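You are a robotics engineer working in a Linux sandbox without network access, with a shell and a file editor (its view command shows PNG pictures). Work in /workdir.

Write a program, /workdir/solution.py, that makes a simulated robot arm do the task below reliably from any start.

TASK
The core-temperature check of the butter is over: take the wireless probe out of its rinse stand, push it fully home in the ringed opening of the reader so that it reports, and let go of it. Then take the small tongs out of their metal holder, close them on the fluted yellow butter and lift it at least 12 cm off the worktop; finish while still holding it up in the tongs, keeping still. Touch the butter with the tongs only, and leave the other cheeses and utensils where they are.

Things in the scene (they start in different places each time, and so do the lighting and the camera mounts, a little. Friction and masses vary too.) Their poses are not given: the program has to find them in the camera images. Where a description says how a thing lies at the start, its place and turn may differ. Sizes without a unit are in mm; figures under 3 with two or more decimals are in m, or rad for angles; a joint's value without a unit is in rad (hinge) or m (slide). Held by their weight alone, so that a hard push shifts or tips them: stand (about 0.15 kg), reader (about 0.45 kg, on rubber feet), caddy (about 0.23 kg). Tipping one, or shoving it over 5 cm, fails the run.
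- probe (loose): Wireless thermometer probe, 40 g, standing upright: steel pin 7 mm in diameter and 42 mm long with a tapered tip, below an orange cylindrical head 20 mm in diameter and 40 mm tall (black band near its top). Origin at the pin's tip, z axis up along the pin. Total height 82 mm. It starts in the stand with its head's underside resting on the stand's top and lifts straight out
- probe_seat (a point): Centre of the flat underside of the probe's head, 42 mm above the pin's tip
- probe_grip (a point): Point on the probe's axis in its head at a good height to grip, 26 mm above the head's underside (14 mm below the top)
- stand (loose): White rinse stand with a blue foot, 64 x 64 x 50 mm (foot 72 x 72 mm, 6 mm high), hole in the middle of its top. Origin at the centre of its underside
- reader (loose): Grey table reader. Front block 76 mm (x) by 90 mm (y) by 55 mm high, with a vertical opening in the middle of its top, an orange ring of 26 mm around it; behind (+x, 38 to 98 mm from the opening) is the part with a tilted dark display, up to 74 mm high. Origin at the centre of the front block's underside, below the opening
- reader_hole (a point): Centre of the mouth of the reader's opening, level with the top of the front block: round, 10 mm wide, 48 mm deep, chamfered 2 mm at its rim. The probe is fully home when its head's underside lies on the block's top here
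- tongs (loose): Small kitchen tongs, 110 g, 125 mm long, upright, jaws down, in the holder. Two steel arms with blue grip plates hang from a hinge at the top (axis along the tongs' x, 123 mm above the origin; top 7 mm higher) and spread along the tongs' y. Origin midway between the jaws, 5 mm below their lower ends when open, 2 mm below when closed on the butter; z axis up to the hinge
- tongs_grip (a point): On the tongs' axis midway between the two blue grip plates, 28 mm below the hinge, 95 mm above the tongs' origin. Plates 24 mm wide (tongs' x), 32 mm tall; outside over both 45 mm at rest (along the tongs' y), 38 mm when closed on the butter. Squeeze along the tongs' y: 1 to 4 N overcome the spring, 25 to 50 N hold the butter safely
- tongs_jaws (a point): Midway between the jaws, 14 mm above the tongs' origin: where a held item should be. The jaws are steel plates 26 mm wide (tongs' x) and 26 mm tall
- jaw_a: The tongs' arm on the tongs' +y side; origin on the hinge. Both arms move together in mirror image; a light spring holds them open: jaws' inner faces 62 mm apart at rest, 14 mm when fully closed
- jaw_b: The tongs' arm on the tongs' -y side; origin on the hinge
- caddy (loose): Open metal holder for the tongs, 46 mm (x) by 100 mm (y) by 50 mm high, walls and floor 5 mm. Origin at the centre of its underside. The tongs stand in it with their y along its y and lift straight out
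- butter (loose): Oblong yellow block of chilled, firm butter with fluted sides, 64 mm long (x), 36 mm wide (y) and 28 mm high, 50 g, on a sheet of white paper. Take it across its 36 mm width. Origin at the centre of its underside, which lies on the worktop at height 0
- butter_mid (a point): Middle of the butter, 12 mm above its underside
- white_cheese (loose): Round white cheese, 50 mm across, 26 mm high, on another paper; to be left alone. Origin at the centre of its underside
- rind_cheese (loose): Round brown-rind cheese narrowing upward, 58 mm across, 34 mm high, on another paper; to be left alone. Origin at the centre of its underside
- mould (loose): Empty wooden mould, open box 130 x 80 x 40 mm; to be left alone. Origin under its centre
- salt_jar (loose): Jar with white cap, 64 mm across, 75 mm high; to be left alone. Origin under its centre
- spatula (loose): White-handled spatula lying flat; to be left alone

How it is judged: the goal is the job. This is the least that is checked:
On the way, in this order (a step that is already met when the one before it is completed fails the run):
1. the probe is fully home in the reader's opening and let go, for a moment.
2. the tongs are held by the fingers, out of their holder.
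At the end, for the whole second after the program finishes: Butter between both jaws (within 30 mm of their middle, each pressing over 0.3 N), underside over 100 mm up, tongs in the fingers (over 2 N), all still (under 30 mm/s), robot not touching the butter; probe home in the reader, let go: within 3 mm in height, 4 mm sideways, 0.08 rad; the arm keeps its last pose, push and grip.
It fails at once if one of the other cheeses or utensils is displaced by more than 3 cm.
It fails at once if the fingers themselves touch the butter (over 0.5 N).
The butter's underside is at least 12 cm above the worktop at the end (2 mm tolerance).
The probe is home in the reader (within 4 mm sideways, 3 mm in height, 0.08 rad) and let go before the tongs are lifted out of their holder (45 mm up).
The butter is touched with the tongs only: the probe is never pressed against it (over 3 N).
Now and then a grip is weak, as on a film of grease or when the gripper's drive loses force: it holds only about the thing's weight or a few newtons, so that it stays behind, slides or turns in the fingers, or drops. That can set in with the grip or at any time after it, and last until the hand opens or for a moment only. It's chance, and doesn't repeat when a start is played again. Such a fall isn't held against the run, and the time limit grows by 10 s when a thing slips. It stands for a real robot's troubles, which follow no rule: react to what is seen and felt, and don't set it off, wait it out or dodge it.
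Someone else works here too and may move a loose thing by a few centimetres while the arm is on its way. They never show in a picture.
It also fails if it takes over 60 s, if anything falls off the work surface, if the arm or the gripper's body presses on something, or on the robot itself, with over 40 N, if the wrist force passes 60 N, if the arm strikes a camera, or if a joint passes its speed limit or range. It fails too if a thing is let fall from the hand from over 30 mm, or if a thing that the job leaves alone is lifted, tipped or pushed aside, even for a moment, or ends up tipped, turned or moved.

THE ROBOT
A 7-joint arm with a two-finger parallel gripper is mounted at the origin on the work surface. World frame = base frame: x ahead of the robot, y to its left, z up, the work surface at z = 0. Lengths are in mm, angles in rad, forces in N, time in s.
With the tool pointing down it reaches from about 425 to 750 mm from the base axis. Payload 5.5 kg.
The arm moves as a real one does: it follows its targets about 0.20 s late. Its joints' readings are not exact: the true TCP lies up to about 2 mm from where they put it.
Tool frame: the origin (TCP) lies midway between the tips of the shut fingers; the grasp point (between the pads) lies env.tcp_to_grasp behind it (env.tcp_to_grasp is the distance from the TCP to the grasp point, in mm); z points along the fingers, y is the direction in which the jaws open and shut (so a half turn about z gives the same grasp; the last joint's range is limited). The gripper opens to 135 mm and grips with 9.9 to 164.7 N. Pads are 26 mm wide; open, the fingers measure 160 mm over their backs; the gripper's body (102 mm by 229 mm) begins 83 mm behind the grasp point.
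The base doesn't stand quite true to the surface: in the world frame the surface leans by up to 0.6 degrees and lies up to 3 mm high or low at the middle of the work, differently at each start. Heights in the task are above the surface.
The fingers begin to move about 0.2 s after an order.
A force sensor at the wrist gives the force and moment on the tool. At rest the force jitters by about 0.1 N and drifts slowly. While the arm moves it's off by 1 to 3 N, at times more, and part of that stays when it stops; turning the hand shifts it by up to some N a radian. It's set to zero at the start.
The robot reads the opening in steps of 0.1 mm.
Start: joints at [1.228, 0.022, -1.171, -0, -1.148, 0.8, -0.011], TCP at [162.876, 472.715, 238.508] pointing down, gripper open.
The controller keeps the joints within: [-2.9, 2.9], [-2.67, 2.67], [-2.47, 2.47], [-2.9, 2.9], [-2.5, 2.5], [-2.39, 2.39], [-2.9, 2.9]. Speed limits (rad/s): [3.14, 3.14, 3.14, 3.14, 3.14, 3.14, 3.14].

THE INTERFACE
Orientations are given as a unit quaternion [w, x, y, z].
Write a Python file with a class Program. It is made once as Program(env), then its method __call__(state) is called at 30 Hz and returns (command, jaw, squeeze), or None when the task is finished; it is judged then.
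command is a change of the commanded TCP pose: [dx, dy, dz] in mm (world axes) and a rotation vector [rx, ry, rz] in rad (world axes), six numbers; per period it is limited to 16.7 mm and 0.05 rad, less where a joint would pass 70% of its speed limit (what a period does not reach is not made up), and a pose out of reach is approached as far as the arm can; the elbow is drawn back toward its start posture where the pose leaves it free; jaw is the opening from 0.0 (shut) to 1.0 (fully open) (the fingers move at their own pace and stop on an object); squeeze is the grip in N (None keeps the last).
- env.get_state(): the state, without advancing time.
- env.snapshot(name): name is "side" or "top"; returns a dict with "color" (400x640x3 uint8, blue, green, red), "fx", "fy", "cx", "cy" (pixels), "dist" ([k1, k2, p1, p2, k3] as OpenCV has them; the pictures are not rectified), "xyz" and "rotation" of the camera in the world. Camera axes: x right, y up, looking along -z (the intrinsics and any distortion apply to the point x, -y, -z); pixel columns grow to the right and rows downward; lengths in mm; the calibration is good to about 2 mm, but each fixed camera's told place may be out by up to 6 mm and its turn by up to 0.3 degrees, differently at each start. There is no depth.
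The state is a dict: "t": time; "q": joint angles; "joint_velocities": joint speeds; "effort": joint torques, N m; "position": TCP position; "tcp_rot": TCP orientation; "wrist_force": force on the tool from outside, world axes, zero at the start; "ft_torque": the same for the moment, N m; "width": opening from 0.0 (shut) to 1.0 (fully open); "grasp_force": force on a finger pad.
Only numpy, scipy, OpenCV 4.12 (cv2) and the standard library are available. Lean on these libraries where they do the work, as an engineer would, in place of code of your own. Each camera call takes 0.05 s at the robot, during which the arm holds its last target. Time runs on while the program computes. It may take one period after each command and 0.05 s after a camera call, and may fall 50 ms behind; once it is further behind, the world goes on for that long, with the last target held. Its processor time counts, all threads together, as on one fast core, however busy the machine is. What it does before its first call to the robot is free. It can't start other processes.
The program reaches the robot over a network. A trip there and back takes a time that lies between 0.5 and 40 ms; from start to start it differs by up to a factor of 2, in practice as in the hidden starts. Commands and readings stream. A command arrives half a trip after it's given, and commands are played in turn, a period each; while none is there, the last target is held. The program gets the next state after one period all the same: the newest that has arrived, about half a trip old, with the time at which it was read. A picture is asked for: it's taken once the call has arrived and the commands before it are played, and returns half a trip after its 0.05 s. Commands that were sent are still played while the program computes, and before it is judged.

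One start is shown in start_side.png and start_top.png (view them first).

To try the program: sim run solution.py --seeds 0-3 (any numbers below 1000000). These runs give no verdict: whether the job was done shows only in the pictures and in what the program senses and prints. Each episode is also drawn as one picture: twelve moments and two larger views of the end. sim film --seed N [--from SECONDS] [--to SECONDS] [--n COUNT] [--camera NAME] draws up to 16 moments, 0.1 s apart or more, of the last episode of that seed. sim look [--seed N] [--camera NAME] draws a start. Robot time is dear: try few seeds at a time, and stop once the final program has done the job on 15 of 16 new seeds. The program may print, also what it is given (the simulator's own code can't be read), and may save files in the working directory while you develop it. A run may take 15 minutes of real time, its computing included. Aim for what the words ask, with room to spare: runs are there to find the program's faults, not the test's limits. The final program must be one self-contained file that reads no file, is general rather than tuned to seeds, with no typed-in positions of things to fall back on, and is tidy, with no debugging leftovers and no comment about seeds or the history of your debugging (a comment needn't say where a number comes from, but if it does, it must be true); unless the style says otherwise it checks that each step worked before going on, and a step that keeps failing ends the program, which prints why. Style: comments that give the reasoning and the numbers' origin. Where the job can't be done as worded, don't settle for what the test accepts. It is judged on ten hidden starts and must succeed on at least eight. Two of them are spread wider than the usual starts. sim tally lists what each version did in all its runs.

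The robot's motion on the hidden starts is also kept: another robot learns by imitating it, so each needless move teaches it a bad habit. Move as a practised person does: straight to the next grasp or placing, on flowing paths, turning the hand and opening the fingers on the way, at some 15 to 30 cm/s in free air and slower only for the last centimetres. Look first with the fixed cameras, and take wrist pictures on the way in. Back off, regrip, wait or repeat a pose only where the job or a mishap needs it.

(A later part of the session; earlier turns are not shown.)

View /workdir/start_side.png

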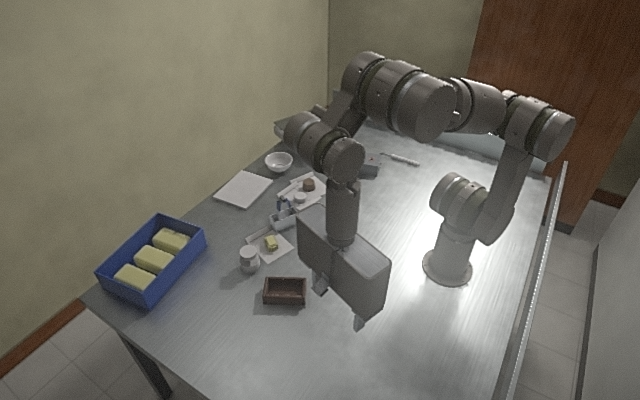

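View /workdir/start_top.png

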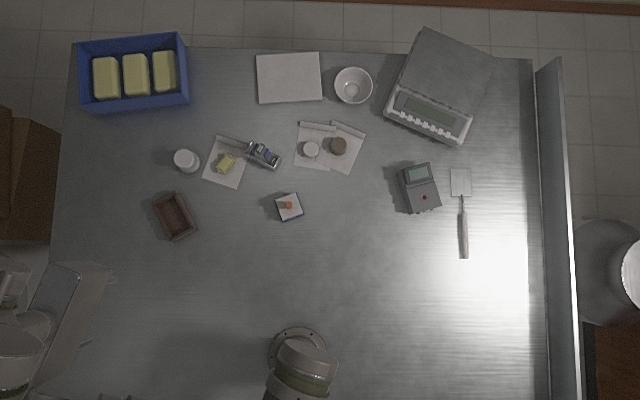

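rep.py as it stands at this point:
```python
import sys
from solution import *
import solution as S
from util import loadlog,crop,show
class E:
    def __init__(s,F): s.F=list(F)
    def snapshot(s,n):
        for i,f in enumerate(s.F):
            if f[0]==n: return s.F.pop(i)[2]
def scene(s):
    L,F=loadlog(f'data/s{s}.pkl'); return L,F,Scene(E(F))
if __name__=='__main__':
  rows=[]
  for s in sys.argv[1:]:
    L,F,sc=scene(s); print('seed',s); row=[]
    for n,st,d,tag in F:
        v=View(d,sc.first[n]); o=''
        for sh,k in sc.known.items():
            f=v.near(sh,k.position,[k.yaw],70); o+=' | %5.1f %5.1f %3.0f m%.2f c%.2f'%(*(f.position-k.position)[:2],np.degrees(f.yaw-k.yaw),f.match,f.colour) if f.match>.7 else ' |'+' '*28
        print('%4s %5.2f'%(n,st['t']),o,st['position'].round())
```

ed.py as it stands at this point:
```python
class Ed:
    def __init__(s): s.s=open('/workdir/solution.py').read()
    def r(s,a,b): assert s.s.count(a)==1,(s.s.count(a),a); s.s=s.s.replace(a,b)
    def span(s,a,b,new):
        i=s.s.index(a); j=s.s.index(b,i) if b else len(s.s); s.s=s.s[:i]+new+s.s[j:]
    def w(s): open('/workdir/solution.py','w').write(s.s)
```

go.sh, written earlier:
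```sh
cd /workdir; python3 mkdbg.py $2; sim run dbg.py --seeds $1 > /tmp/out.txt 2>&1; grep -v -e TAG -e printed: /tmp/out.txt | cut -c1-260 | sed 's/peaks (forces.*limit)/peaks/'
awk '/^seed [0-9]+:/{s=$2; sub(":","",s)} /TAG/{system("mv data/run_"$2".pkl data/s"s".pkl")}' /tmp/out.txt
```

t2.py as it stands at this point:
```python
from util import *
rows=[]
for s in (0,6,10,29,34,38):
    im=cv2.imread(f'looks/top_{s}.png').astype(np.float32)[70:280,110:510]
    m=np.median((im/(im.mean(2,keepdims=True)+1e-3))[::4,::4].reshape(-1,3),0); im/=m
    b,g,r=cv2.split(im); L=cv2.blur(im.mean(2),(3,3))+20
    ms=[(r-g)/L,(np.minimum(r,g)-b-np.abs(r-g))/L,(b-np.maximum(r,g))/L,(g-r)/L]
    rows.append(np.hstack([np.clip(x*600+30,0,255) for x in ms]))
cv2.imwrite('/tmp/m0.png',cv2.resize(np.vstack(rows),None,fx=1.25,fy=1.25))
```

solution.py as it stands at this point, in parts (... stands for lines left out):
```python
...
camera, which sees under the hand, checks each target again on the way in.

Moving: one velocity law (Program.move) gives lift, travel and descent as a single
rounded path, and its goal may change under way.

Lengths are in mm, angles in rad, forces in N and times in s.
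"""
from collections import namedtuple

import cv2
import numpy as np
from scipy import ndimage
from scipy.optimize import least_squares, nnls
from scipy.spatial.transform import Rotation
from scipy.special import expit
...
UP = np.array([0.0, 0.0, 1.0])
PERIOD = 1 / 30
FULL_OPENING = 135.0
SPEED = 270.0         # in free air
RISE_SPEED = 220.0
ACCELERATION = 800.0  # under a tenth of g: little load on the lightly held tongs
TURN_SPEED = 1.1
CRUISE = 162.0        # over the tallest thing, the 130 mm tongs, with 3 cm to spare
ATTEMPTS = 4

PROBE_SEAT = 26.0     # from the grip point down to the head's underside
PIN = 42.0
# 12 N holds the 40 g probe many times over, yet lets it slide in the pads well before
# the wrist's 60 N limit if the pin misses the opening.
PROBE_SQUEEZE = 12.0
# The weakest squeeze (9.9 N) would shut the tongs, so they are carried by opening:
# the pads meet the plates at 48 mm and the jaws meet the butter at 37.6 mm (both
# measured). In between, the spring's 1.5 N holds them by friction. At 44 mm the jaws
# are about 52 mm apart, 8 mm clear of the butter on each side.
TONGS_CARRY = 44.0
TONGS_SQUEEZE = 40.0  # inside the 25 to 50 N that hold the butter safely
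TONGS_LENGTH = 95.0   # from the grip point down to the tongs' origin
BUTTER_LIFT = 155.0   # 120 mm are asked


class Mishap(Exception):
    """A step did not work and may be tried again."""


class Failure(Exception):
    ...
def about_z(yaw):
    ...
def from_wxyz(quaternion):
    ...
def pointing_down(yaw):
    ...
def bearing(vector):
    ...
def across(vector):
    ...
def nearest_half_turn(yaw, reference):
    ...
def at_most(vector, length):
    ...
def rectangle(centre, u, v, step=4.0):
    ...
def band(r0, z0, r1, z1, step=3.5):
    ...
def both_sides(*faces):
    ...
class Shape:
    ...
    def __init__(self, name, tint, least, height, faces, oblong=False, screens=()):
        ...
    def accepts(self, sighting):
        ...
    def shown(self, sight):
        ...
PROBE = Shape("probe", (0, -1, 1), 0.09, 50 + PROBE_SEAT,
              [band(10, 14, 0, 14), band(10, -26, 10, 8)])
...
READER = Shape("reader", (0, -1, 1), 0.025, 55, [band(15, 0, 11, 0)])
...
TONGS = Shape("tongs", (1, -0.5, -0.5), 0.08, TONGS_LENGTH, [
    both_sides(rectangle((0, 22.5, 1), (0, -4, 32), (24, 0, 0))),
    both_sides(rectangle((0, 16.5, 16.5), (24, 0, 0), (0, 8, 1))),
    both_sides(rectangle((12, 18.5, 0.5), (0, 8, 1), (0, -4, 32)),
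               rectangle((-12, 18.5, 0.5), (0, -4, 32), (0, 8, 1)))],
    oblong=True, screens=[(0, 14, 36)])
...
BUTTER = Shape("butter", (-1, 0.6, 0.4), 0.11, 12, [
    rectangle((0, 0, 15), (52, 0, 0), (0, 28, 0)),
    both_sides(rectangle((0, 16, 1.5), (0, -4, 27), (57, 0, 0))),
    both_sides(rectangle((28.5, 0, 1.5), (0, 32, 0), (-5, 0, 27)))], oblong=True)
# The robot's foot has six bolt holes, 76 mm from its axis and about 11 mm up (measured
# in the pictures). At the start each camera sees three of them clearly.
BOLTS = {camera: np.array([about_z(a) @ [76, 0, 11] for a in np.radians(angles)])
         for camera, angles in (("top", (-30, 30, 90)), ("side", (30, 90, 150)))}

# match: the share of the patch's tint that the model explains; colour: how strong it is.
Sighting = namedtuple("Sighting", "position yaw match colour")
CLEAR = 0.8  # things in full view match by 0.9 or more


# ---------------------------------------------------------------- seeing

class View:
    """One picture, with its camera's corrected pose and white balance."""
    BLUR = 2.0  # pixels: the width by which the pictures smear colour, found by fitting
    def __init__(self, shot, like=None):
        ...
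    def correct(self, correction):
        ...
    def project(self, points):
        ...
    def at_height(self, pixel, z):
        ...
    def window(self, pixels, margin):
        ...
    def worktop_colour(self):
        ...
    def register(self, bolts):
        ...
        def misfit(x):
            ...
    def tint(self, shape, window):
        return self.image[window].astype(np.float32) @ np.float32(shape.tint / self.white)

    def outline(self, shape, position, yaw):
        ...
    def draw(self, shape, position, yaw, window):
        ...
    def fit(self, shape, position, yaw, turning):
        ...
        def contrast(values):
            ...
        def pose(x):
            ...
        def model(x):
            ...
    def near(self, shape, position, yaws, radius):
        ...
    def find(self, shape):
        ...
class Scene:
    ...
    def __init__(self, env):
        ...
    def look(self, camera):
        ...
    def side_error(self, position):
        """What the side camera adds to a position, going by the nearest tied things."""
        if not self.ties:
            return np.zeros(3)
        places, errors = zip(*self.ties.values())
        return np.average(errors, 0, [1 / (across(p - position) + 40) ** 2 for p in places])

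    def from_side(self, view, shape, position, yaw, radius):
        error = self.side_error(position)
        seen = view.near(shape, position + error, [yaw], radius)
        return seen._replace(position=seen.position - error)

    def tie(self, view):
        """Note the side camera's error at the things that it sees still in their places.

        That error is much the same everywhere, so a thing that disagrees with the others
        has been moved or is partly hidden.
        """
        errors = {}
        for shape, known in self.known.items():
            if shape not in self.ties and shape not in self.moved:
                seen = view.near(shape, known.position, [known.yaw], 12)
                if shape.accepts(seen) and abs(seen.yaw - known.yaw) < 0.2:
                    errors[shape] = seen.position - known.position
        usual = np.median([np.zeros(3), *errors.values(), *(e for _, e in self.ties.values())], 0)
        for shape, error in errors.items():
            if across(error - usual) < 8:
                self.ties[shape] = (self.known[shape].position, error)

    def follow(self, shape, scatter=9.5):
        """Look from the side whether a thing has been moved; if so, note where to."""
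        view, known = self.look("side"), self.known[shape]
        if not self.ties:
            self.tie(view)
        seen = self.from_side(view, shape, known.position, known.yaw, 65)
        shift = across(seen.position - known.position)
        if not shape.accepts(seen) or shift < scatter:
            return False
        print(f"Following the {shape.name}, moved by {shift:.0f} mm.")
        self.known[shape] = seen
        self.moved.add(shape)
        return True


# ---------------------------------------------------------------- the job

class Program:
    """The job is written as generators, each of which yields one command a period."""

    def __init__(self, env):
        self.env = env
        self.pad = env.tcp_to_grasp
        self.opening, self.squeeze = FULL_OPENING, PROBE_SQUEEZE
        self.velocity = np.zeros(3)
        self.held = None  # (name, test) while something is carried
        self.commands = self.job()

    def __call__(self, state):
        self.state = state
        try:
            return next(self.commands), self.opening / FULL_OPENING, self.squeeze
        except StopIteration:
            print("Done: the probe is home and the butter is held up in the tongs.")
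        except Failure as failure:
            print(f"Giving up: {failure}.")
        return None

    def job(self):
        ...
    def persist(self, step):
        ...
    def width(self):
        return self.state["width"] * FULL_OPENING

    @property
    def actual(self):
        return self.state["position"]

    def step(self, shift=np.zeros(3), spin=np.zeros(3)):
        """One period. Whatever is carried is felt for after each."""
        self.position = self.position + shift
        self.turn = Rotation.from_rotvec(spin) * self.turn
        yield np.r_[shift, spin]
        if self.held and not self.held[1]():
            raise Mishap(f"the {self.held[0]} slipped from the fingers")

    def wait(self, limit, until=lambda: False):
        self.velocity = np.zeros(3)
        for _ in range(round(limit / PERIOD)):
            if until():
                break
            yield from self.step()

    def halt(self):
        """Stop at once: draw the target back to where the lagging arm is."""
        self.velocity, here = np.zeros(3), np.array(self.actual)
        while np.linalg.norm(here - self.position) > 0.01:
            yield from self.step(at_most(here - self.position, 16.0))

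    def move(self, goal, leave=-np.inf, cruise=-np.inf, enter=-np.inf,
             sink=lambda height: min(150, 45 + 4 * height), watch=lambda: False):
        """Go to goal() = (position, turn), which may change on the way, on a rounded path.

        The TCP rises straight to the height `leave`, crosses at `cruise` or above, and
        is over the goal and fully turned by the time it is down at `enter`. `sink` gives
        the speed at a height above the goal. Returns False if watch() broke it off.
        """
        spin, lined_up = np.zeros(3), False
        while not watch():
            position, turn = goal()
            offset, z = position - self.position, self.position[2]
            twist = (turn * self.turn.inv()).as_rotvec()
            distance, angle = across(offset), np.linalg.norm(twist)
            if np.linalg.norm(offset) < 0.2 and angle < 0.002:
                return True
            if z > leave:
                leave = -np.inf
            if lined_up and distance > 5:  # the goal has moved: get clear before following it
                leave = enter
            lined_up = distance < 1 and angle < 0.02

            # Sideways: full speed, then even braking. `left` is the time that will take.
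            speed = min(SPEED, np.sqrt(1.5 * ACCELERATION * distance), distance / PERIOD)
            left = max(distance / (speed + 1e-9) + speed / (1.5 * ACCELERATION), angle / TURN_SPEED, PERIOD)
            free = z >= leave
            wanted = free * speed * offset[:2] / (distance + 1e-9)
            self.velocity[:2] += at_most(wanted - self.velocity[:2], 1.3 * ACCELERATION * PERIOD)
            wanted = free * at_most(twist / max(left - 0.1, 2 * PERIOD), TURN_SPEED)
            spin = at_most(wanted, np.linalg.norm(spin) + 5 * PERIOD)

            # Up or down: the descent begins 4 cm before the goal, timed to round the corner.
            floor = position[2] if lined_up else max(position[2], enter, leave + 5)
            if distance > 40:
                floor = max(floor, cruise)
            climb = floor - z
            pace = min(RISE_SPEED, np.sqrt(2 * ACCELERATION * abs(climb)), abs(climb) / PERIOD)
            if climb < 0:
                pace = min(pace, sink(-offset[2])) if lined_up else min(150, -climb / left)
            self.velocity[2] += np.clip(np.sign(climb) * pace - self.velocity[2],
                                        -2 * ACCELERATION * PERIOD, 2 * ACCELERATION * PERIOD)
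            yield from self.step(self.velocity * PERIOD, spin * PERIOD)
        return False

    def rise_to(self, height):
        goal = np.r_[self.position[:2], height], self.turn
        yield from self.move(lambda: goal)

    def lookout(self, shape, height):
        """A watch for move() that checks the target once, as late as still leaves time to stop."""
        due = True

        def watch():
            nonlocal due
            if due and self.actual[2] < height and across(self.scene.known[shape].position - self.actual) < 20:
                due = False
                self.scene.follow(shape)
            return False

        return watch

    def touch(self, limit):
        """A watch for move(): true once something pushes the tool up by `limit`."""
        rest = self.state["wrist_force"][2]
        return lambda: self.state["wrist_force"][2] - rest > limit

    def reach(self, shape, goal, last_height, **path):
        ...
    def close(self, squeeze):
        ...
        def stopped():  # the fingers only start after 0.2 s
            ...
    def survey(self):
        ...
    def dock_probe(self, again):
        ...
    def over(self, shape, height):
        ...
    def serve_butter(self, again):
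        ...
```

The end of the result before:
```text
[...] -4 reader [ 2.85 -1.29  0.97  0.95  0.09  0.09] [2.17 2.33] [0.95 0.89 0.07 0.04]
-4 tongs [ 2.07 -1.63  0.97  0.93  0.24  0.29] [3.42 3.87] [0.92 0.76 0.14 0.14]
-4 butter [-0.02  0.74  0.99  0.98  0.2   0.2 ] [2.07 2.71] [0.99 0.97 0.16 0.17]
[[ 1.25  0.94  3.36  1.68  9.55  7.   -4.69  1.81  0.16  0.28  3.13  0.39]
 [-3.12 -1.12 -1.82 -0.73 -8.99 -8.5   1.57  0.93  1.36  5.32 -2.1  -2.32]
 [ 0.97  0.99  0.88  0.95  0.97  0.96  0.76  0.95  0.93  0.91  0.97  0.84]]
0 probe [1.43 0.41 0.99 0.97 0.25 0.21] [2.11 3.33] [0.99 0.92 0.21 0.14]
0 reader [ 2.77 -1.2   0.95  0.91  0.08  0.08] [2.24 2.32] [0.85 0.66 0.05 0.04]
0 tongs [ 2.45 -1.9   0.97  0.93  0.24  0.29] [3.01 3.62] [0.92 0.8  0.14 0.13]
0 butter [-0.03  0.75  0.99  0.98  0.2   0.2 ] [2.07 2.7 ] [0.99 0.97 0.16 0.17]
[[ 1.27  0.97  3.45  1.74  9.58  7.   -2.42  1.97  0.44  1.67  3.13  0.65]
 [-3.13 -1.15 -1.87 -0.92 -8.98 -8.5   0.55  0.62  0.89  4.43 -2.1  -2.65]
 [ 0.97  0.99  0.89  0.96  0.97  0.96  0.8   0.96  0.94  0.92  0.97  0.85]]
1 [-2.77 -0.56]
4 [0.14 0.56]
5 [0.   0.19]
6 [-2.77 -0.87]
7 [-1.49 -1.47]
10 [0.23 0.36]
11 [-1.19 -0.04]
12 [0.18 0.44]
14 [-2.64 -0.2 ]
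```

```bash
cd /workdir; export OMP_NUM_THREADS=1; python3 - <<'E'
from rep import *
np.set_printoptions(precision=2,suppress=True,linewidth=200)
for s in (0,1,3,4,5,6):
    L,F,sc=scene(s); k=sc.known[PROBE]; n=0
    for f in [f for f in F if f[0]=='top' and f[1]['t']>(18 if s==0 else 7)]:
        v=View(f[2],sc.first['top']); px=v.project(k.position-26*UP)[0]; g=v.image.mean(2).astype(np.float32)
        for _ in range(6):
            p=cv2.getRectSubPix(g,(7,7),tuple(px)); w=(np.median(p)*.9-p).clip(0)+1e-6; px=px+np.array(ndimage.center_of_mass(w))[::-1]-3
        r=v.near(PROBE,sc.known[READER].position+26*UP,[0],8)
        if p[3,3]/np.median(p)<.7 and n<2: print(s,'stand hole - probe',(v.at_height(px,50)-k.position)[:2]); n+=1
        if r.match>.9 and (s or n<3): print(s,'   docked - ring',(r.position-sc.known[READER].position)[:2],round(r.match,2)); n+=s==0
E
```

```text
0 stand hole - probe [10.65 -6.61]
0 stand hole - probe [ -2.06 -22.66]
0    docked - ring [-0.97 -3.35] 0.92
1 stand hole - probe [8.75 9.1 ]
1    docked - ring [0.28 2.16] 0.98
1 stand hole - probe [1.09 1.66]
1    docked - ring [0.76 1.84] 0.98
3 stand hole - probe [2.07 1.2 ]
4 stand hole - probe [-0.05  0.19]
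4 stand hole - probe [ 0.23 -7.51]
4    docked - ring [-0.35 -0.24] 0.98
5 stand hole - probe [0.19 0.85]
5    docked - ring [-0.74  1.14] 0.99
6    docked - ring [0.42 2.47] 0.98
6 stand hole - probe [0.71 3.01]
6    docked - ring [0.4  2.41] 0.98
```

```bash
cd /workdir; export OMP_NUM_THREADS=1; python3 - <<'E'
from ed import Ed
e=Ed()
e.r('''        return self.image[window].astype(np.float32) @ np.float32(shape.tint / self.white)
''','''        tint = self.image[window].astype(np.float32) @ np.float32(shape.tint / self.white)
        # Butter and paper behind the tongs are the opposite of blue, and are taken as grey.
        return tint.clip(0) if shape.name == "tongs" else tint
''')
e.span("CLEAR = 0.8","\n","CLEAR = 0.75  # things in full view match by 0.8 to 0.99")
e.span("    def from_side","    def tie",'''    def from_side(self, view, shape, position, radius):
        """A side camera sighting near a place, its error taken out, or None."""
        error = self.side_error(position)
        seen = view.near(shape, position + error, [self.known[shape].yaw], radius)
        return seen._replace(position=seen.position - error) if shape.accepts(seen) else None

''')
e.r(" and abs(seen.yaw - known.yaw) < 0.2","")
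e.span("        seen = self.from_side(view, shape, known.position, known.yaw, 65)","# ---------------------------------------------------------------- the job",'''        seen = self.from_side(view, shape, known.position, 65)
        if seen is None or across(seen.position - known.position) < scatter:
            return False
        print(f"Following the {shape.name}, moved by {across(seen.position - known.position):.0f} mm.")
        if shape.oblong:  # it may have been turned as well
            turned = view.fit(shape, seen.position + self.side_error(seen.position), seen.yaw, turning=True)
            if turned.match > 0.95:
                seen = seen._replace(yaw=turned.yaw)
        self.known[shape] = seen
        self.moved.add(shape)
        return True

    def stands_at(self, shape, position):
        """Whether the side camera sees the thing upright at this place."""
        seen = self.from_side(self.look("side"), shape, position, 15)
        return seen is not None and across(seen.position - position) < 12


''')
e.r("        self.velocity = np.zeros(3)\n        self.held = None  # (name, test) while something is carried\n","        self.velocity, self.spin = np.zeros((2, 3))\n        self.held = None  # the Shape that is being carried\n")
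e.r('''    def step(self, shift''','''    def feels(self, shape):
        """Whether the fingers have the thing, going by their opening and force."""
        if shape is PROBE:  # its head is 20 mm across
            return 16 < self.width < 24
        if shape is TONGS:  # their spring presses with 1.4 N
            return self.width > 20 and self.state["grasp_force"] > 0.3
        return 33 < self.width < 42  # tongs close to 38 mm on the butter, to 31 mm on nothing

    def step(self, shift''')
e.r('''        if self.held and not self.held[1]():
            raise Mishap(f"the {self.held[0]} slipped from the fingers")
''','''        self.unfelt = self.unfelt + 1 if self.held and not self.feels(self.held) else 0
        if self.unfelt > 1:  # a single reading may be a jolt
            raise Mishap(f"the {self.held.name} slipped")
''')
e.r("        self.commands = self.job()","        self.unfelt = 0\n        self.commands = self.job()")
e.r("until=lambda: False):\n        self.velocity = np.zeros(3)","until=lambda: False):\n        self.velocity, self.spin = np.zeros((2, 3))")
e.r("        self.velocity, here = np.zeros(3), np.array(self.actual)\n","        self.velocity, self.spin = np.zeros((2, 3))\n        here = np.array(self.actual)\n")
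e.r("spin, lined_up = np.zeros(3), False","lined_up = False")
e.r("spin = at_most(wanted, np.linalg.norm(spin) + 5 * PERIOD)","self.spin = at_most(wanted, np.linalg.norm(self.spin) + 5 * PERIOD)")
e.r("PERIOD, spin * PERIOD","PERIOD, self.spin * PERIOD")
e.span("    def rise_to","    def lookout",'''    def to_height(self, height, **how):
        goal = np.r_[self.position[:2], height], self.turn
        return (yield from self.move(lambda: goal, **how))

''')
e.span("    def touch(",None,'''    def jolt(self):
        """The force on the tool that is new within the last 0.3 s.

        The sensor wanders by newtons as the arm moves, but a contact builds up at once.
        """
        return self.forces[-1] - np.median(self.forces, 0)

    def reach(self, shape, goal, look_height, **path):
        """Move to a thing, following it if it is moved and stopping at a knock."""
        look = self.lookout(shape, look_height)
        if not (yield from self.move(goal, watch=lambda: look() or self.landed(8), **path)):
            yield from self.halt()
            raise Mishap(f"the way to the {shape.name} is blocked")

    def landed(self, force):
        return self.velocity[2] < 0 and self.jolt()[2] > force

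    def grip(self, shape, squeeze):
        """Close on a thing and make sure of it."""
        self.opening, self.squeeze = 0.0, squeeze
        widths = []

        def stopped():  # the fingers only start after 0.2 s
            widths.append(self.width)
            return len(widths) > 9 and widths[-3] - widths[-1] < 0.3 and widths[0] - widths[-1] > 1

        yield from self.wait(1.2, stopped)
        if not self.feels(shape):
            raise Mishap(f"the grip missed the {shape.name}")
        self.held = shape

    def let_go(self, opening):
        self.held, self.opening, closed = None, opening, self.width
        yield from self.wait(0.6, lambda: self.width > min(closed + 3, opening - 1))

    def withdraw(self, opening):
        """After a mishap: stop, put down whatever still hangs in the fingers, and rise clear."""
        yield from self.halt()
        yield from self.wait(0.3)
        if self.width > 5 and self.state["grasp_force"] > 0.3:
            yield from self.to_height(50, sink=lambda height: 25, watch=lambda: self.landed(3))
            yield from self.halt()
        yield from self.let_go(opening)
        yield from self.to_height(max(CRUISE, self.position[2]))
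        yield from self.wait(0.3)

    def stand_aside(self):
        """Swing to the right, out of both cameras' view of the place, and look from above."""
        angle = bearing(self.position) - 0.75
        goal = about_z(angle) @ [500, 0, max(200, self.position[2])], pointing_down(angle)
        yield from self.move(lambda: goal, leave=CRUISE - 5, cruise=200)
        yield from self.wait(0.25)
        return self.scene.look("top")

    # ------------------------------------------------------------ the probe

    def dock_probe(self, again):
        known = self.scene.known
        if again:
            yield from self.withdraw(PROBE_OPENING)
            if self.probe_is_home():
                return
            if not self.scene.stands_at(PROBE, known[PROBE].position):
                yield from self.stand_aside()
                self.scene.look("side")
                raise Failure("the probe is lost")
        yield from self.take_probe()
        yield from self.insert_probe(self.turn, (PROBE_SEAT - self.pad) * UP)
        yield from self.let_go(TONGS_OPENING)
        # The probe is checked on the way to the tongs, once the fingers no longer hide it.
        yield from self.move(self.at_tongs, watch=lambda: self.actual[2] > 135, **TO_TONGS)
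        if not self.probe_is_home():
            raise Mishap("the probe is not standing in the reader")

    def probe_is_home(self):
        return self.scene.stands_at(PROBE, self.scene.known[READER].position + PROBE_SEAT * UP)

    def take_probe(self):
        known = self.scene.known
        # With the jaws 50 degrees off the side camera's line of sight, it sees between them.
        turn = pointing_down(bearing(self.scene.first["side"].eye - known[PROBE].position) - np.radians(140))
        self.opening = PROBE_OPENING
        yield from self.reach(PROBE, lambda: (known[PROBE].position - self.pad * UP, turn), 150,
                              cruise=CRUISE, enter=120)
        # The hand has to stand while it closes, which is a free moment to tie the cameras.
        self.opening = 0.0
        yield from self.step()
        self.scene.moved.add(PROBE)
        self.scene.tie(self.scene.look("side"))
        yield from self.grip(PROBE, PROBE_SQUEEZE)

    def insert_probe(self, turn, hold):
        """Carry the probe to the reader and push it home. `hold` leads from its seat to the TCP."""
        home = READER.height + hold[2]
        mouth = home + PIN
        beyond = 10.0  # aim past the seat: the worktop's height is only known to a few mm

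        def sink(height):
            # Moderate into the mouth, brisk down the bore, and a crawl onto the seat,
            # where the force grows by some 40 N per mm.
            return np.interp(height - beyond, [5, 13, 30, 36, 46, 62], [14, 70, 70, 35, 35, 110])

        def goal():
            return self.scene.known[READER].position + aim + hold - beyond * UP, turn

        def outside():
            # A probe that has slid down in the fingers seats up to 25 mm early; a pin
            # that meets the reader's top stops about 42 mm early.
            return self.actual[2] > home + 28

        def stopped():  # the chamfer is allowed a harder push, to guide the pin
            return look() or self.landed(14 if outside() else 6)

        # The chamfer and the pin's taper catch about 5 mm of error; a ring of tries doubles that.
        tries = [about_z(a) @ [0, 6, 0] for a in np.radians([0, 180, 120, 60, -60, -120])]
        aim, look = np.zeros(3), self.lookout(READER, mouth + 60)
        path = dict(leave=mouth + 22, cruise=mouth + 50, enter=mouth + 22)
        for attempt in range(9):
            yield from self.move(goal, sink=sink, watch=stopped, **path)
            yield from self.halt()
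            if not outside():
                return
            print(f"At {self.state['t']:.1f} s: the pin met the reader's top.")
            path = dict(leave=self.actual[2] + 5, enter=self.actual[2] + 10)
            if attempt == 0:
                yield from self.to_height(mouth + 45)
                yield from self.wait(0.3)
                if self.scene.follow(READER, scatter=2.5):
                    continue
            if not tries:
                break
            aim = tries.pop(0)
        yield from self.to_height(mouth + 10)
        raise Failure("the pin does not find the reader's opening")

    # ------------------------------------------------------------ the tongs and the butter

    def over(self, shape, height):
        """The tool pointing down at a height over an oblong thing, its jaws across it."""
        seen = self.scene.known[shape]
        yaw = nearest_half_turn(seen.yaw, bearing(seen.position))  # keeps the last joint in range
        return np.r_[seen.position[:2], height], pointing_down(yaw)

    def at_tongs(self):
        return self.over(TONGS, self.scene.known[TONGS].position[2] - self.pad)

    def serve_butter(self, again):
        if again:
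            yield from self.withdraw(TONGS_OPENING)
            if not self.scene.stands_at(TONGS, self.scene.known[TONGS].position):
                yield from self.stand_aside()
                self.scene.look("side")
                raise Failure("the tongs are lost")
        yield from self.take_tongs()
        yield from self.lift_butter()

    def take_tongs(self):
        self.opening = TONGS_OPENING
        yield from self.reach(TONGS, self.at_tongs, 180, **TO_TONGS)
        self.opening = TONGS_CARRY
        yield from self.wait(1.0, lambda: self.width < TONGS_CARRY + 0.6)
        if not self.feels(TONGS):
            raise Mishap("the grip missed the tongs")
        self.held = TONGS

    def lift_butter(self):
        # At this height of the TCP the jaws end 6 to 9 mm above the worktop, which allows
        # for its lean; 66 mm higher they clear the holder, 110 mm higher everything else.
        low = TONGS_LENGTH - self.pad + 4
        yield from self.reach(BUTTER, lambda: self.over(BUTTER, low), low + 88,
                              leave=low + 66, cruise=low + 110, enter=low + 56)
        yield from self.wait(0.1)  # the fingers have little way to go: let the arm arrive first
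        yield from self.grip(BUTTER, TONGS_SQUEEZE)
        yield from self.to_height(low + BUTTER_LIFT)
        yield from self.wait(0.6)
''')
e.r("        self.state = state\n","        self.state = state\n        self.forces.append(state[\"wrist_force\"])\n")
e.r("        self.unfelt = 0\n        self.commands","        self.unfelt = 0\n        self.forces = deque(maxlen=19)\n        self.commands")
e.r("import namedtuple","import deque, namedtuple")
e.r("BUTTER_LIFT = 155.0   # 120 mm are asked\n","""TONGS_OPENING = 72.0  # 12 mm clear of the plates on each side
# Heights of the TCP that clear the docked probe (95 mm) and the tongs' hinge (130 mm).
TO_TONGS = dict(leave=120, cruise=180, enter=150)
BUTTER_LIFT = 155.0   # 120 mm are asked
""")
e.r("PIN = 42.0\n","PIN = 42.0\nPROBE_OPENING = 56.0  # 18 mm clear of the head on each side\n")
e.w()
E
cat > inj.py <<'E'
import json as _j
_Q=Program
class Program(_Q):
    """Development only: drops things from a small height to exercise the recoveries."""
    def __init__(s,env):
        super().__init__(env); s._m=_j.load(open('/workdir/inj.json')); s._done=False
    def _drop(s,p,turn,leave,name):
        s._done=True
        yield from s.move(lambda:(p,turn),leave=leave,cruise=leave+30,enter=leave)
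        yield from s.wait(.3); s.held=None; s.opening=75.; yield from s.wait(.5); yield from s.to_height(160)
        raise Mishap('injected drop of '+name)
    def insert_probe(s,*a):
        m=s._m.get('probe')
        if m and not s._done:
            p=np.array(m['p'],float) if 'p' in m else s.position+[0,0,15]
            yield from s._drop(p,pointing_down(m['yaw'])*Rotation.from_rotvec(m['tilt']) if 'p' in m else s.turn,135 if 'p' in m else 0,'probe')
        yield from super().insert_probe(*a)
    def lift_butter(s):
        m=s._m.pop('tongs',None)
        if m:
            p=np.array(m['p'],float) if 'p' in m else s.position+[0,0,15]
            if m.get('butter'): yield from s._drop(*s.over(BUTTER,95),150,'tongs')
            if 'p' in m: yield from s.to_height(150); s.opening=0.; s.squeeze=25
            yield from s._drop(p,pointing_down(m['yaw'])*Rotation.from_rotvec(m['tilt']) if 'p' in m else s.turn,150 if 'p' in m else 0,'tongs')
        yield from super().lift_butter()
    def __call__(s,st):
        r=super().__call__(st)
        if 'aim' in s._m and s.held is PROBE:
            k=s.scene.known[READER]; d=np.array(s._m.pop('aim')); s.scene.known[READER]=k._replace(position=k.position+d)
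            s.scene.ties={a:(p,e-d) for a,(p,e) in s.scene.ties.items()}; s._d=d
        if hasattr(s,'_d') and s.held is None: s.scene.ties={a:(p,e+s._d*(a is not READER)) for a,(p,e) in s.scene.ties.items()}; del s._d
        if s._m.get('butter',0)>0 and r and (s._m['butter']<6 or (s.held is BUTTER and s.position[2]>92)):
            s._m['butter']-=1; return r[0],43/135,r[2]
        return r
E
echo '{"probe":{"p":[440,-40,70],"yaw":0.3,"tilt":[0,0.4,0]}}' > inj.json; bash go.sh 7 inj.py; cp data/s7.pkl data/s107.pkl
echo '{"probe":{"a":1},"aim":[1,7,0],"tongs":{"p":[450,120,88],"yaw":0.6,"tilt":[0,0.5,0]}}' > inj.json; bash go.sh 7 inj.py; cp data/s7.pkl data/s207.pkl
cat > t8.py <<'E'
from rep import *
R=[]
for s in sys.argv[1:]:
    s,x,y=s.split(','); L,F,sc=scene(s); r=[]
    i=[k for k,f in enumerate(F) if f[0]=='top'][1]
    for f in F[i:i+2]:
        v=View(f[2],sc.first[f[0]]); r.append(crop(v.image,v.project([float(x),float(y),0])[0],50,6))
    r.append(cv2.resize(F[i][2]['color'],(960,600))[:,150:850])
    R.append(np.hstack(r))
cv2.imwrite('/tmp/m0.png',np.vstack(R))
E
python3 t8.py 107,440,-40 207,450,120
```

View /tmp/m0.png

```text
seed 7: ran (11.69 s, 0.28 s of it while the program computed)
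  peaks: {'wrist_N': 3.74, 'joint_speed': 0.23}
    probe 520 -92 0 m0.99; reader 553 -245 0 m0.98; tongs 389 306 3 m0.99; butter 588 135 147 m0.99;
    At 7.3 s: injected drop of probe.
    Giving up: the probe is lost.
seed 7 drawn, picture: /workdir/pics/film_21_7.png
1 run
seed 7: ran (17.85 s, 0.26 s of it while the program computed)
  peaks: {'wrist_N': 23.47, 'joint_speed': 0.22}
    probe 520 -92 0 m0.99; reader 553 -245 0 m0.98; tongs 389 306 3 m0.99; butter 588 135 147 m0.99;
    At 5.7 s: injected drop of probe.
    At 10.1 s: the pin met the reader's top.
    Following the reader, moved by 3 mm.
    At 11.7 s: the pin met the reader's top.
    At 12.4 s: the pin met the reader's top.
    At 13.2 s: the pin met the reader's top.
    At 13.9 s: the pin met the reader's top.
    At 14.7 s: the pin met the reader's top.
    At 15.5 s: the pin met the reader's top.
    At 16.3 s: the pin met the reader's top.
    Giving up: the pin does not find the reader's opening.
seed 7 drawn, picture: /workdir/pics/film_22_7.png
1 run
Traceback (most recent call last):
  File "/workdir/t8.py", line 5, in <module>
    i=[k for k,f in enumerate(F) if f[0]=='top'][1]
      ~~~~~~~~~~~~~~~~~~~~~~~~~~~~~~~~~~~~~~~~~~^^^
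IndexError: list index out of range
```

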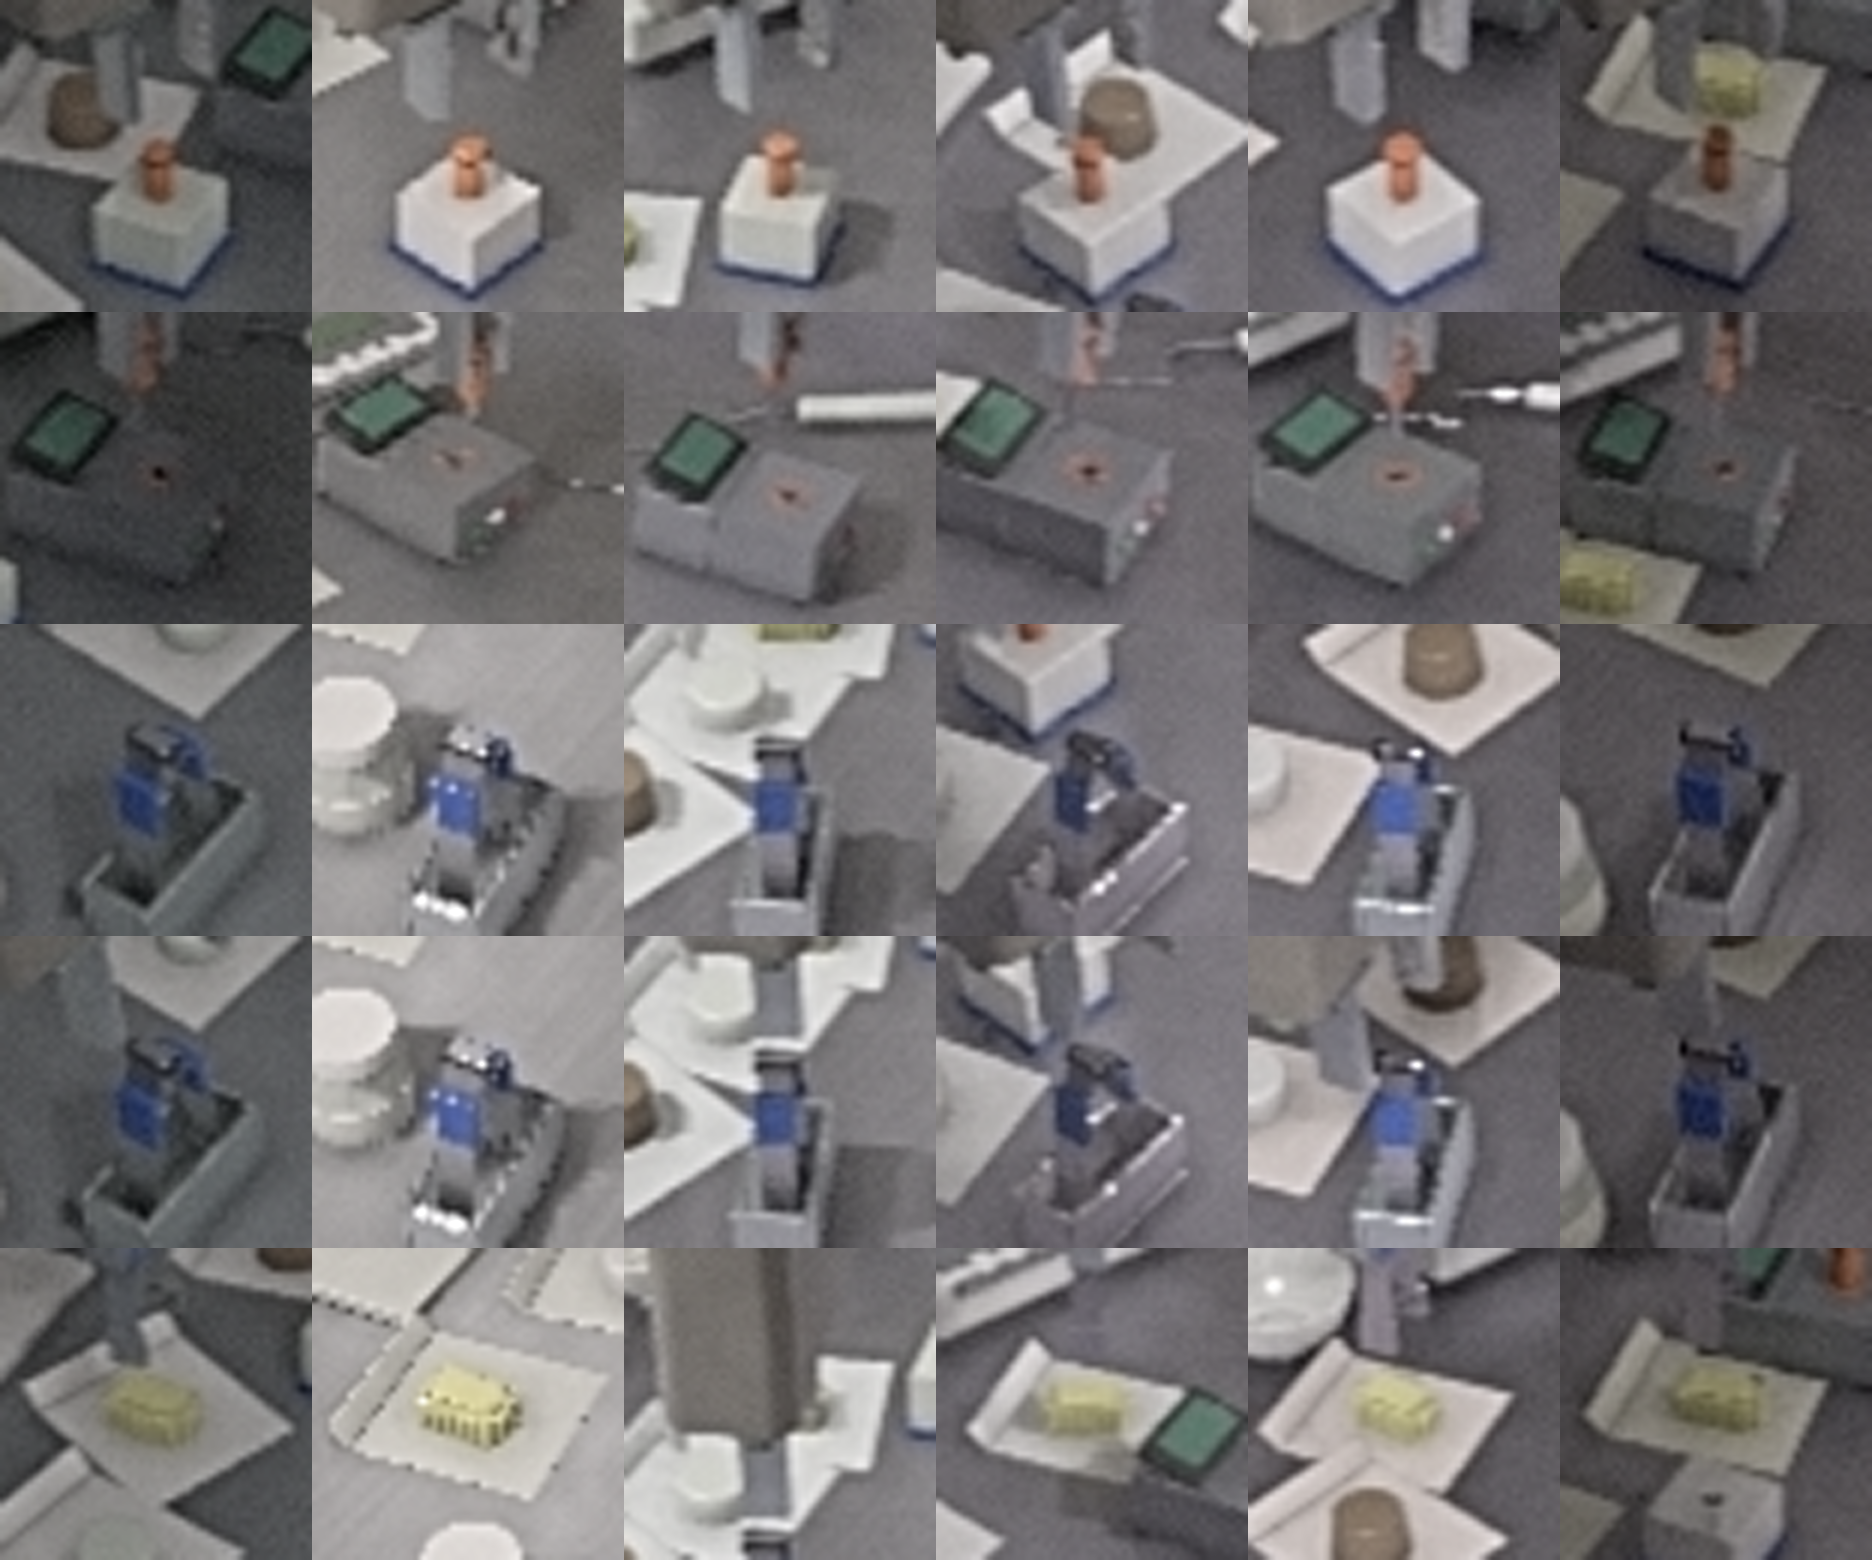

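```bash
cd /workdir; python3 t8.py 107,440,-40; python3 - <<'E'
from rep import *
L,F,sc=scene(207)
for i,l in enumerate(L):
    if 'insert_probe/halt' in l['tag']: show([L[i-4],l,L[i+1],L[i+3]]); print()
E
python3 rep.py 207
```

View /tmp/m0.png

```text
9.89 robe/insert_probe/move [ 554.0 -237.8  116.4] [ -0.1   0.1 -10.1] F [-0.0 -2.0 -0.6] M [-2.3  4.4  2.1] w 19.6/0.0 g 12.0
10.03 robe/insert_probe/halt [ 554.2 -238.1  111.1] [ 0.0  0.0  0.0] F [-1.5 -0.7 18.7] M [ 13.0  19.2   3.2] w 19.6/0.0 g 12.0
10.06 t_probe/to_height/move [ 554.8 -238.4  110.7] [-0.7  0.3  2.2] F [-1.3 -1.3 22.8] M [ 13.7  23.4   1.7] w 19.6/0.0 g 12.0
10.12 t_probe/to_height/move [ 555.8 -238.8  110.1] [-1.6  0.7 11.7] F [-0.3 -1.1 19.1] M [ 22.6   8.0   1.0] w 19.6/0.0 g 12.0

11.52 robe/insert_probe/move [ 556.8 -236.4  115.5] [  0.2  -0.0 -10.3] F [-1.0 -2.0 -0.8] M [-0.9  4.4  2.4] w 19.6/0.0 g 12.0
11.65 robe/insert_probe/halt [ 557.6 -236.3  110.4] [ 0.0  0.0  0.0] F [-1.3 -1.4 21.5] M [  5.5  25.0   2.7] w 19.6/0.0 g 12.0
11.68 robe/insert_probe/move [ 558.4 -236.6  110.0] [-0.8  0.3  2.3] F [-0.7 -2.0 23.3] M [ 5.5  7.7  2.6] w 19.6/0.0 g 12.0
11.75 robe/insert_probe/move [ 559.4 -236.9  109.3] [-1.9  1.8  9.2] F [ 0.0 -2.5 18.5] M [ 1.7  0.6  1.5] w 19.6/0.0 g 12.0

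12.22 robe/insert_probe/move [ 558.0 -230.5  110.8] [-1.0  0.1 -6.0] F [-0.1 -2.2 -0.1] M [-2.3  3.7  2.2] w 19.6/0.0 g 12.0
12.35 robe/insert_probe/halt [ 557.2 -230.0  109.8] [ 0.0  0.0  0.0] F [ 0.5 -3.1 17.8] M [-28.8 -34.0   1.3] w 19.6/0.0 g 12.0
12.38 robe/insert_probe/move [ 557.6 -230.2  109.5] [-0.4  0.2  2.1] F [ 0.3 -2.7 25.2] M [-23.0 -29.0   2.8] w 19.6/0.0 g 12.0
12.45 robe/insert_probe/move [ 558.0 -230.3  109.2] [-0.8 -0.9  8.8] F [-0.1 -2.6 20.5] M [ -9.8 -14.2   1.6] w 19.6/0.0 g 12.0

13.05 robe/insert_probe/move [ 556.2 -240.4  114.2] [  0.8  -2.0 -12.8] F [-0.6 -2.2  0.2] M [-3.6  0.1  2.2] w 19.6/0.0 g 12.0
13.18 robe/insert_probe/halt [ 557.7 -241.8  109.1] [ 0.0  0.0  0.0] F [-0.6 -1.4 21.6] M [ 10.2   1.6   1.6] w 19.6/0.0 g 12.0
13.22 robe/insert_probe/move [ 558.6 -242.2  108.3] [-0.9  0.5  2.6] F [ 0.5 -2.2 23.8] M [  5.4 -26.2   2.3] w 19.6/0.0 g 12.0
13.28 robe/insert_probe/move [ 559.7 -242.7  107.3] [-3.1  1.4  9.7] F [ 1.1 -1.8 18.6] M [ 15.9 -27.7   2.2] w 19.6/0.0 g 12.0

13.75 robe/insert_probe/move [ 552.2 -239.4  111.3] [-0.4  0.0 -7.8] F [-0.3 -2.6 -0.5] M [-2.3  3.1  3.0] w 19.6/0.0 g 12.0
13.88 robe/insert_probe/halt [ 550.9 -238.8  107.8] [ 0.0  0.0  0.0] F [-0.1 -1.8 16.8] M [ 7.0 -7.6  1.4] w 19.6/0.0 g 12.0
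13.92 robe/insert_probe/move [ 551.5 -239.1  107.3] [-0.5  0.2  2.2] F [ 1.2 -2.1 20.5] M [ 11.4 -30.0   2.9] w 19.6/0.0 g 12.0
13.98 robe/insert_probe/move [ 552.0 -239.3  106.7] [-0.9  1.6  9.1] F [ 1.3 -1.8 16.5] M [ 13.9 -33.9   1.3] w 19.6/0.0 g 12.0

14.52 robe/insert_probe/move [ 550.9 -233.5  111.2] [  0.9   0.1 -12.3] F [-0.5 -2.1  0.2] M [-3.6 -0.3  2.7] w 19.6/0.0 g 12.0
14.65 robe/insert_probe/halt [ 551.2 -233.0  106.8] [ 0.0  0.0  0.0] F [ 0.7 -2.3 22.9] M [ -7.4 -37.8   2.2] w 19.6/0.0 g 12.0
14.68 robe/insert_probe/move [ 552.1 -233.3  105.8] [-0.9  0.3  2.8] F [ 1.8 -2.6 23.5] M [-15.3 -66.1   1.2] w 19.6/0.0 g 12.0
14.75 robe/insert_probe/move [ 553.2 -233.6  104.4] [-0.8  0.6 10.2] F [ 2.0 -2.8 18.6] M [-16.1 -57.8   2.4] w 19.6/0.0 g 12.0

15.35 robe/insert_probe/move [ 561.8 -232.7  110.3] [  0.4  -0.7 -13.9] F [-0.8 -2.4 -0.3] M [-2.9  3.4  1.5] w 19.6/0.0 g 12.0
15.48 robe/insert_probe/halt [ 562.5 -233.0  105.1] [ 0.0  0.0  0.0] F [ 0.3 -1.5 19.7] M [ -8.1 -42.2   1.4] w 19.6/0.0 g 12.0
15.52 robe/insert_probe/move [ 563.9 -233.6  103.9] [-1.4  0.6  3.0] F [ 2.2 -2.0 19.8] M [-10.0 -68.9   1.6] w 19.6/0.0 g 12.0
15.58 robe/insert_probe/move [ 565.7 -234.3  102.5] [-3.2  0.1 10.4] F [ 2.6 -2.9 15.1] M [ -9.7 -63.0   0.7] w 19.6/0.0 g 12.0

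16.12 robe/insert_probe/move [ 563.2 -237.7  107.9] [ -1.0  -1.7 -15.2] F [ 0.4 -2.3  1.3] M [-9.1 -9.4  1.9] w 19.6/0.0 g 12.0
16.25 robe/insert_probe/halt [ 562.5 -238.3  101.9] [-0.0 -0.0 -0.2] F [ 3.1 -2.3 19.6] M [ -4.5 -96.9  -0.1] w 19.6/0.0 g 12.0
16.28 robe/insert_probe/halt [ 563.4 -238.8  100.6] [-0.9  0.5  1.3] F [ 5.0 -2.5 21.0] M [  -8.1 -134.4   -0.3] w 19.6/0.0 g 12.0
16.35 t_probe/to_height/move [ 564.5 -239.2   99.1] [-2.0  0.9  8.1] F [ 4.0 -2.3 15.6] M [  11.7 -108.5    0.6] w 19.6/0.0 g 12.0

16.15 robe/insert_probe/move [ 562.4 -237.7  107.0] [ -0.3  -1.7 -16.6] F [-1.0 -1.3  1.3] M [-0.7  9.5  2.9] w 19.6/0.0 g 12.0
16.28 robe/insert_probe/halt [ 563.4 -238.8  100.6] [-0.9  0.5  1.3] F [ 5.0 -2.5 21.0] M [  -8.1 -134.4   -0.3] w 19.6/0.0 g 12.0
16.32 t_probe/to_height/move [ 564.2 -239.1   99.3] [-1.7  0.8  4.3] F [ 5.6 -3.1 19.3] M [ -10.9 -153.8   -0.5] w 19.6/0.0 g 12.0
16.38 t_probe/to_height/move [ 564.5 -239.3   99.1] [-2.0  1.0 13.1] F [ 5.1 -2.3 18.3] M [   2.2 -126.2   -0.2] w 19.6/0.0 g 12.0

seed 207
 top  0.00  |  -0.0   0.0   0 m0.99 c0.24 |  -0.0  -0.0   0 m0.98 c0.09 |  -0.0  -0.0   0 m0.99 c0.26 |   0.0   0.0   0 m0.99 c0.22 [163. 472. 238.]
side  0.00  |                             |                             |   7.5  -7.2   0 m0.92 c0.32 |   0.8  -3.7   0 m0.98 c0.23 [163. 472. 238.]
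side  3.20  |   4.2   0.2   0 m0.98 c0.22 |   3.5  -5.5   0 m0.90 c0.06 |   7.1  -8.3   0 m0.96 c0.35 |   0.8  -3.7   0 m0.98 c0.23 [511. -81. 150.]
side  3.75  |   4.0  -0.0   0 m0.98 c0.23 | -62.9  22.0   0 m0.72 c0.04 |   7.1  -8.3   0 m0.96 c0.35 |   1.0  -4.0   0 m0.98 c0.23 [520. -91.  78.]
side  6.67  |   4.1   1.2   0 m0.98 c0.22 |   7.4  -2.9   0 m0.97 c0.09 |   7.2  -8.3   0 m0.96 c0.35 |   0.8  -3.8   0 m0.98 c0.23 [522. -92. 162.]
side  6.67  |   4.2   1.1   0 m0.98 c0.22 |   7.4  -3.0   0 m0.97 c0.09 |   7.1  -8.4   0 m0.96 c0.35 |   0.8  -3.7   0 m0.98 c0.23 [522. -92. 162.]
side  7.11  |   4.2   1.1   0 m0.98 c0.22 |   3.3  -6.3   0 m0.88 c0.06 |   7.1  -8.4   0 m0.96 c0.35 |   0.9  -3.9   0 m0.98 c0.23 [518. -91. 146.]
side  7.66  |   3.8   0.8   0 m0.98 c0.23 | -62.9  21.1   0 m0.73 c0.04 |   7.2  -8.4   0 m0.96 c0.35 |   0.9  -3.8   0 m0.98 c0.23 [520. -92.  76.]
side  9.38  |                             |   6.6  -3.5   0 m0.98 c0.09 |   7.1  -8.5   0 m0.96 c0.35 |   1.0  -3.8   0 m0.98 c0.23 [ 551. -220.  150.]
side 10.72  |                             |   6.7  -3.3   0 m0.98 c0.09 |   7.1  -8.5   0 m0.96 c0.35 |   1.0  -3.9   0 m0.98 c0.23 [ 554. -238.  154.]
```

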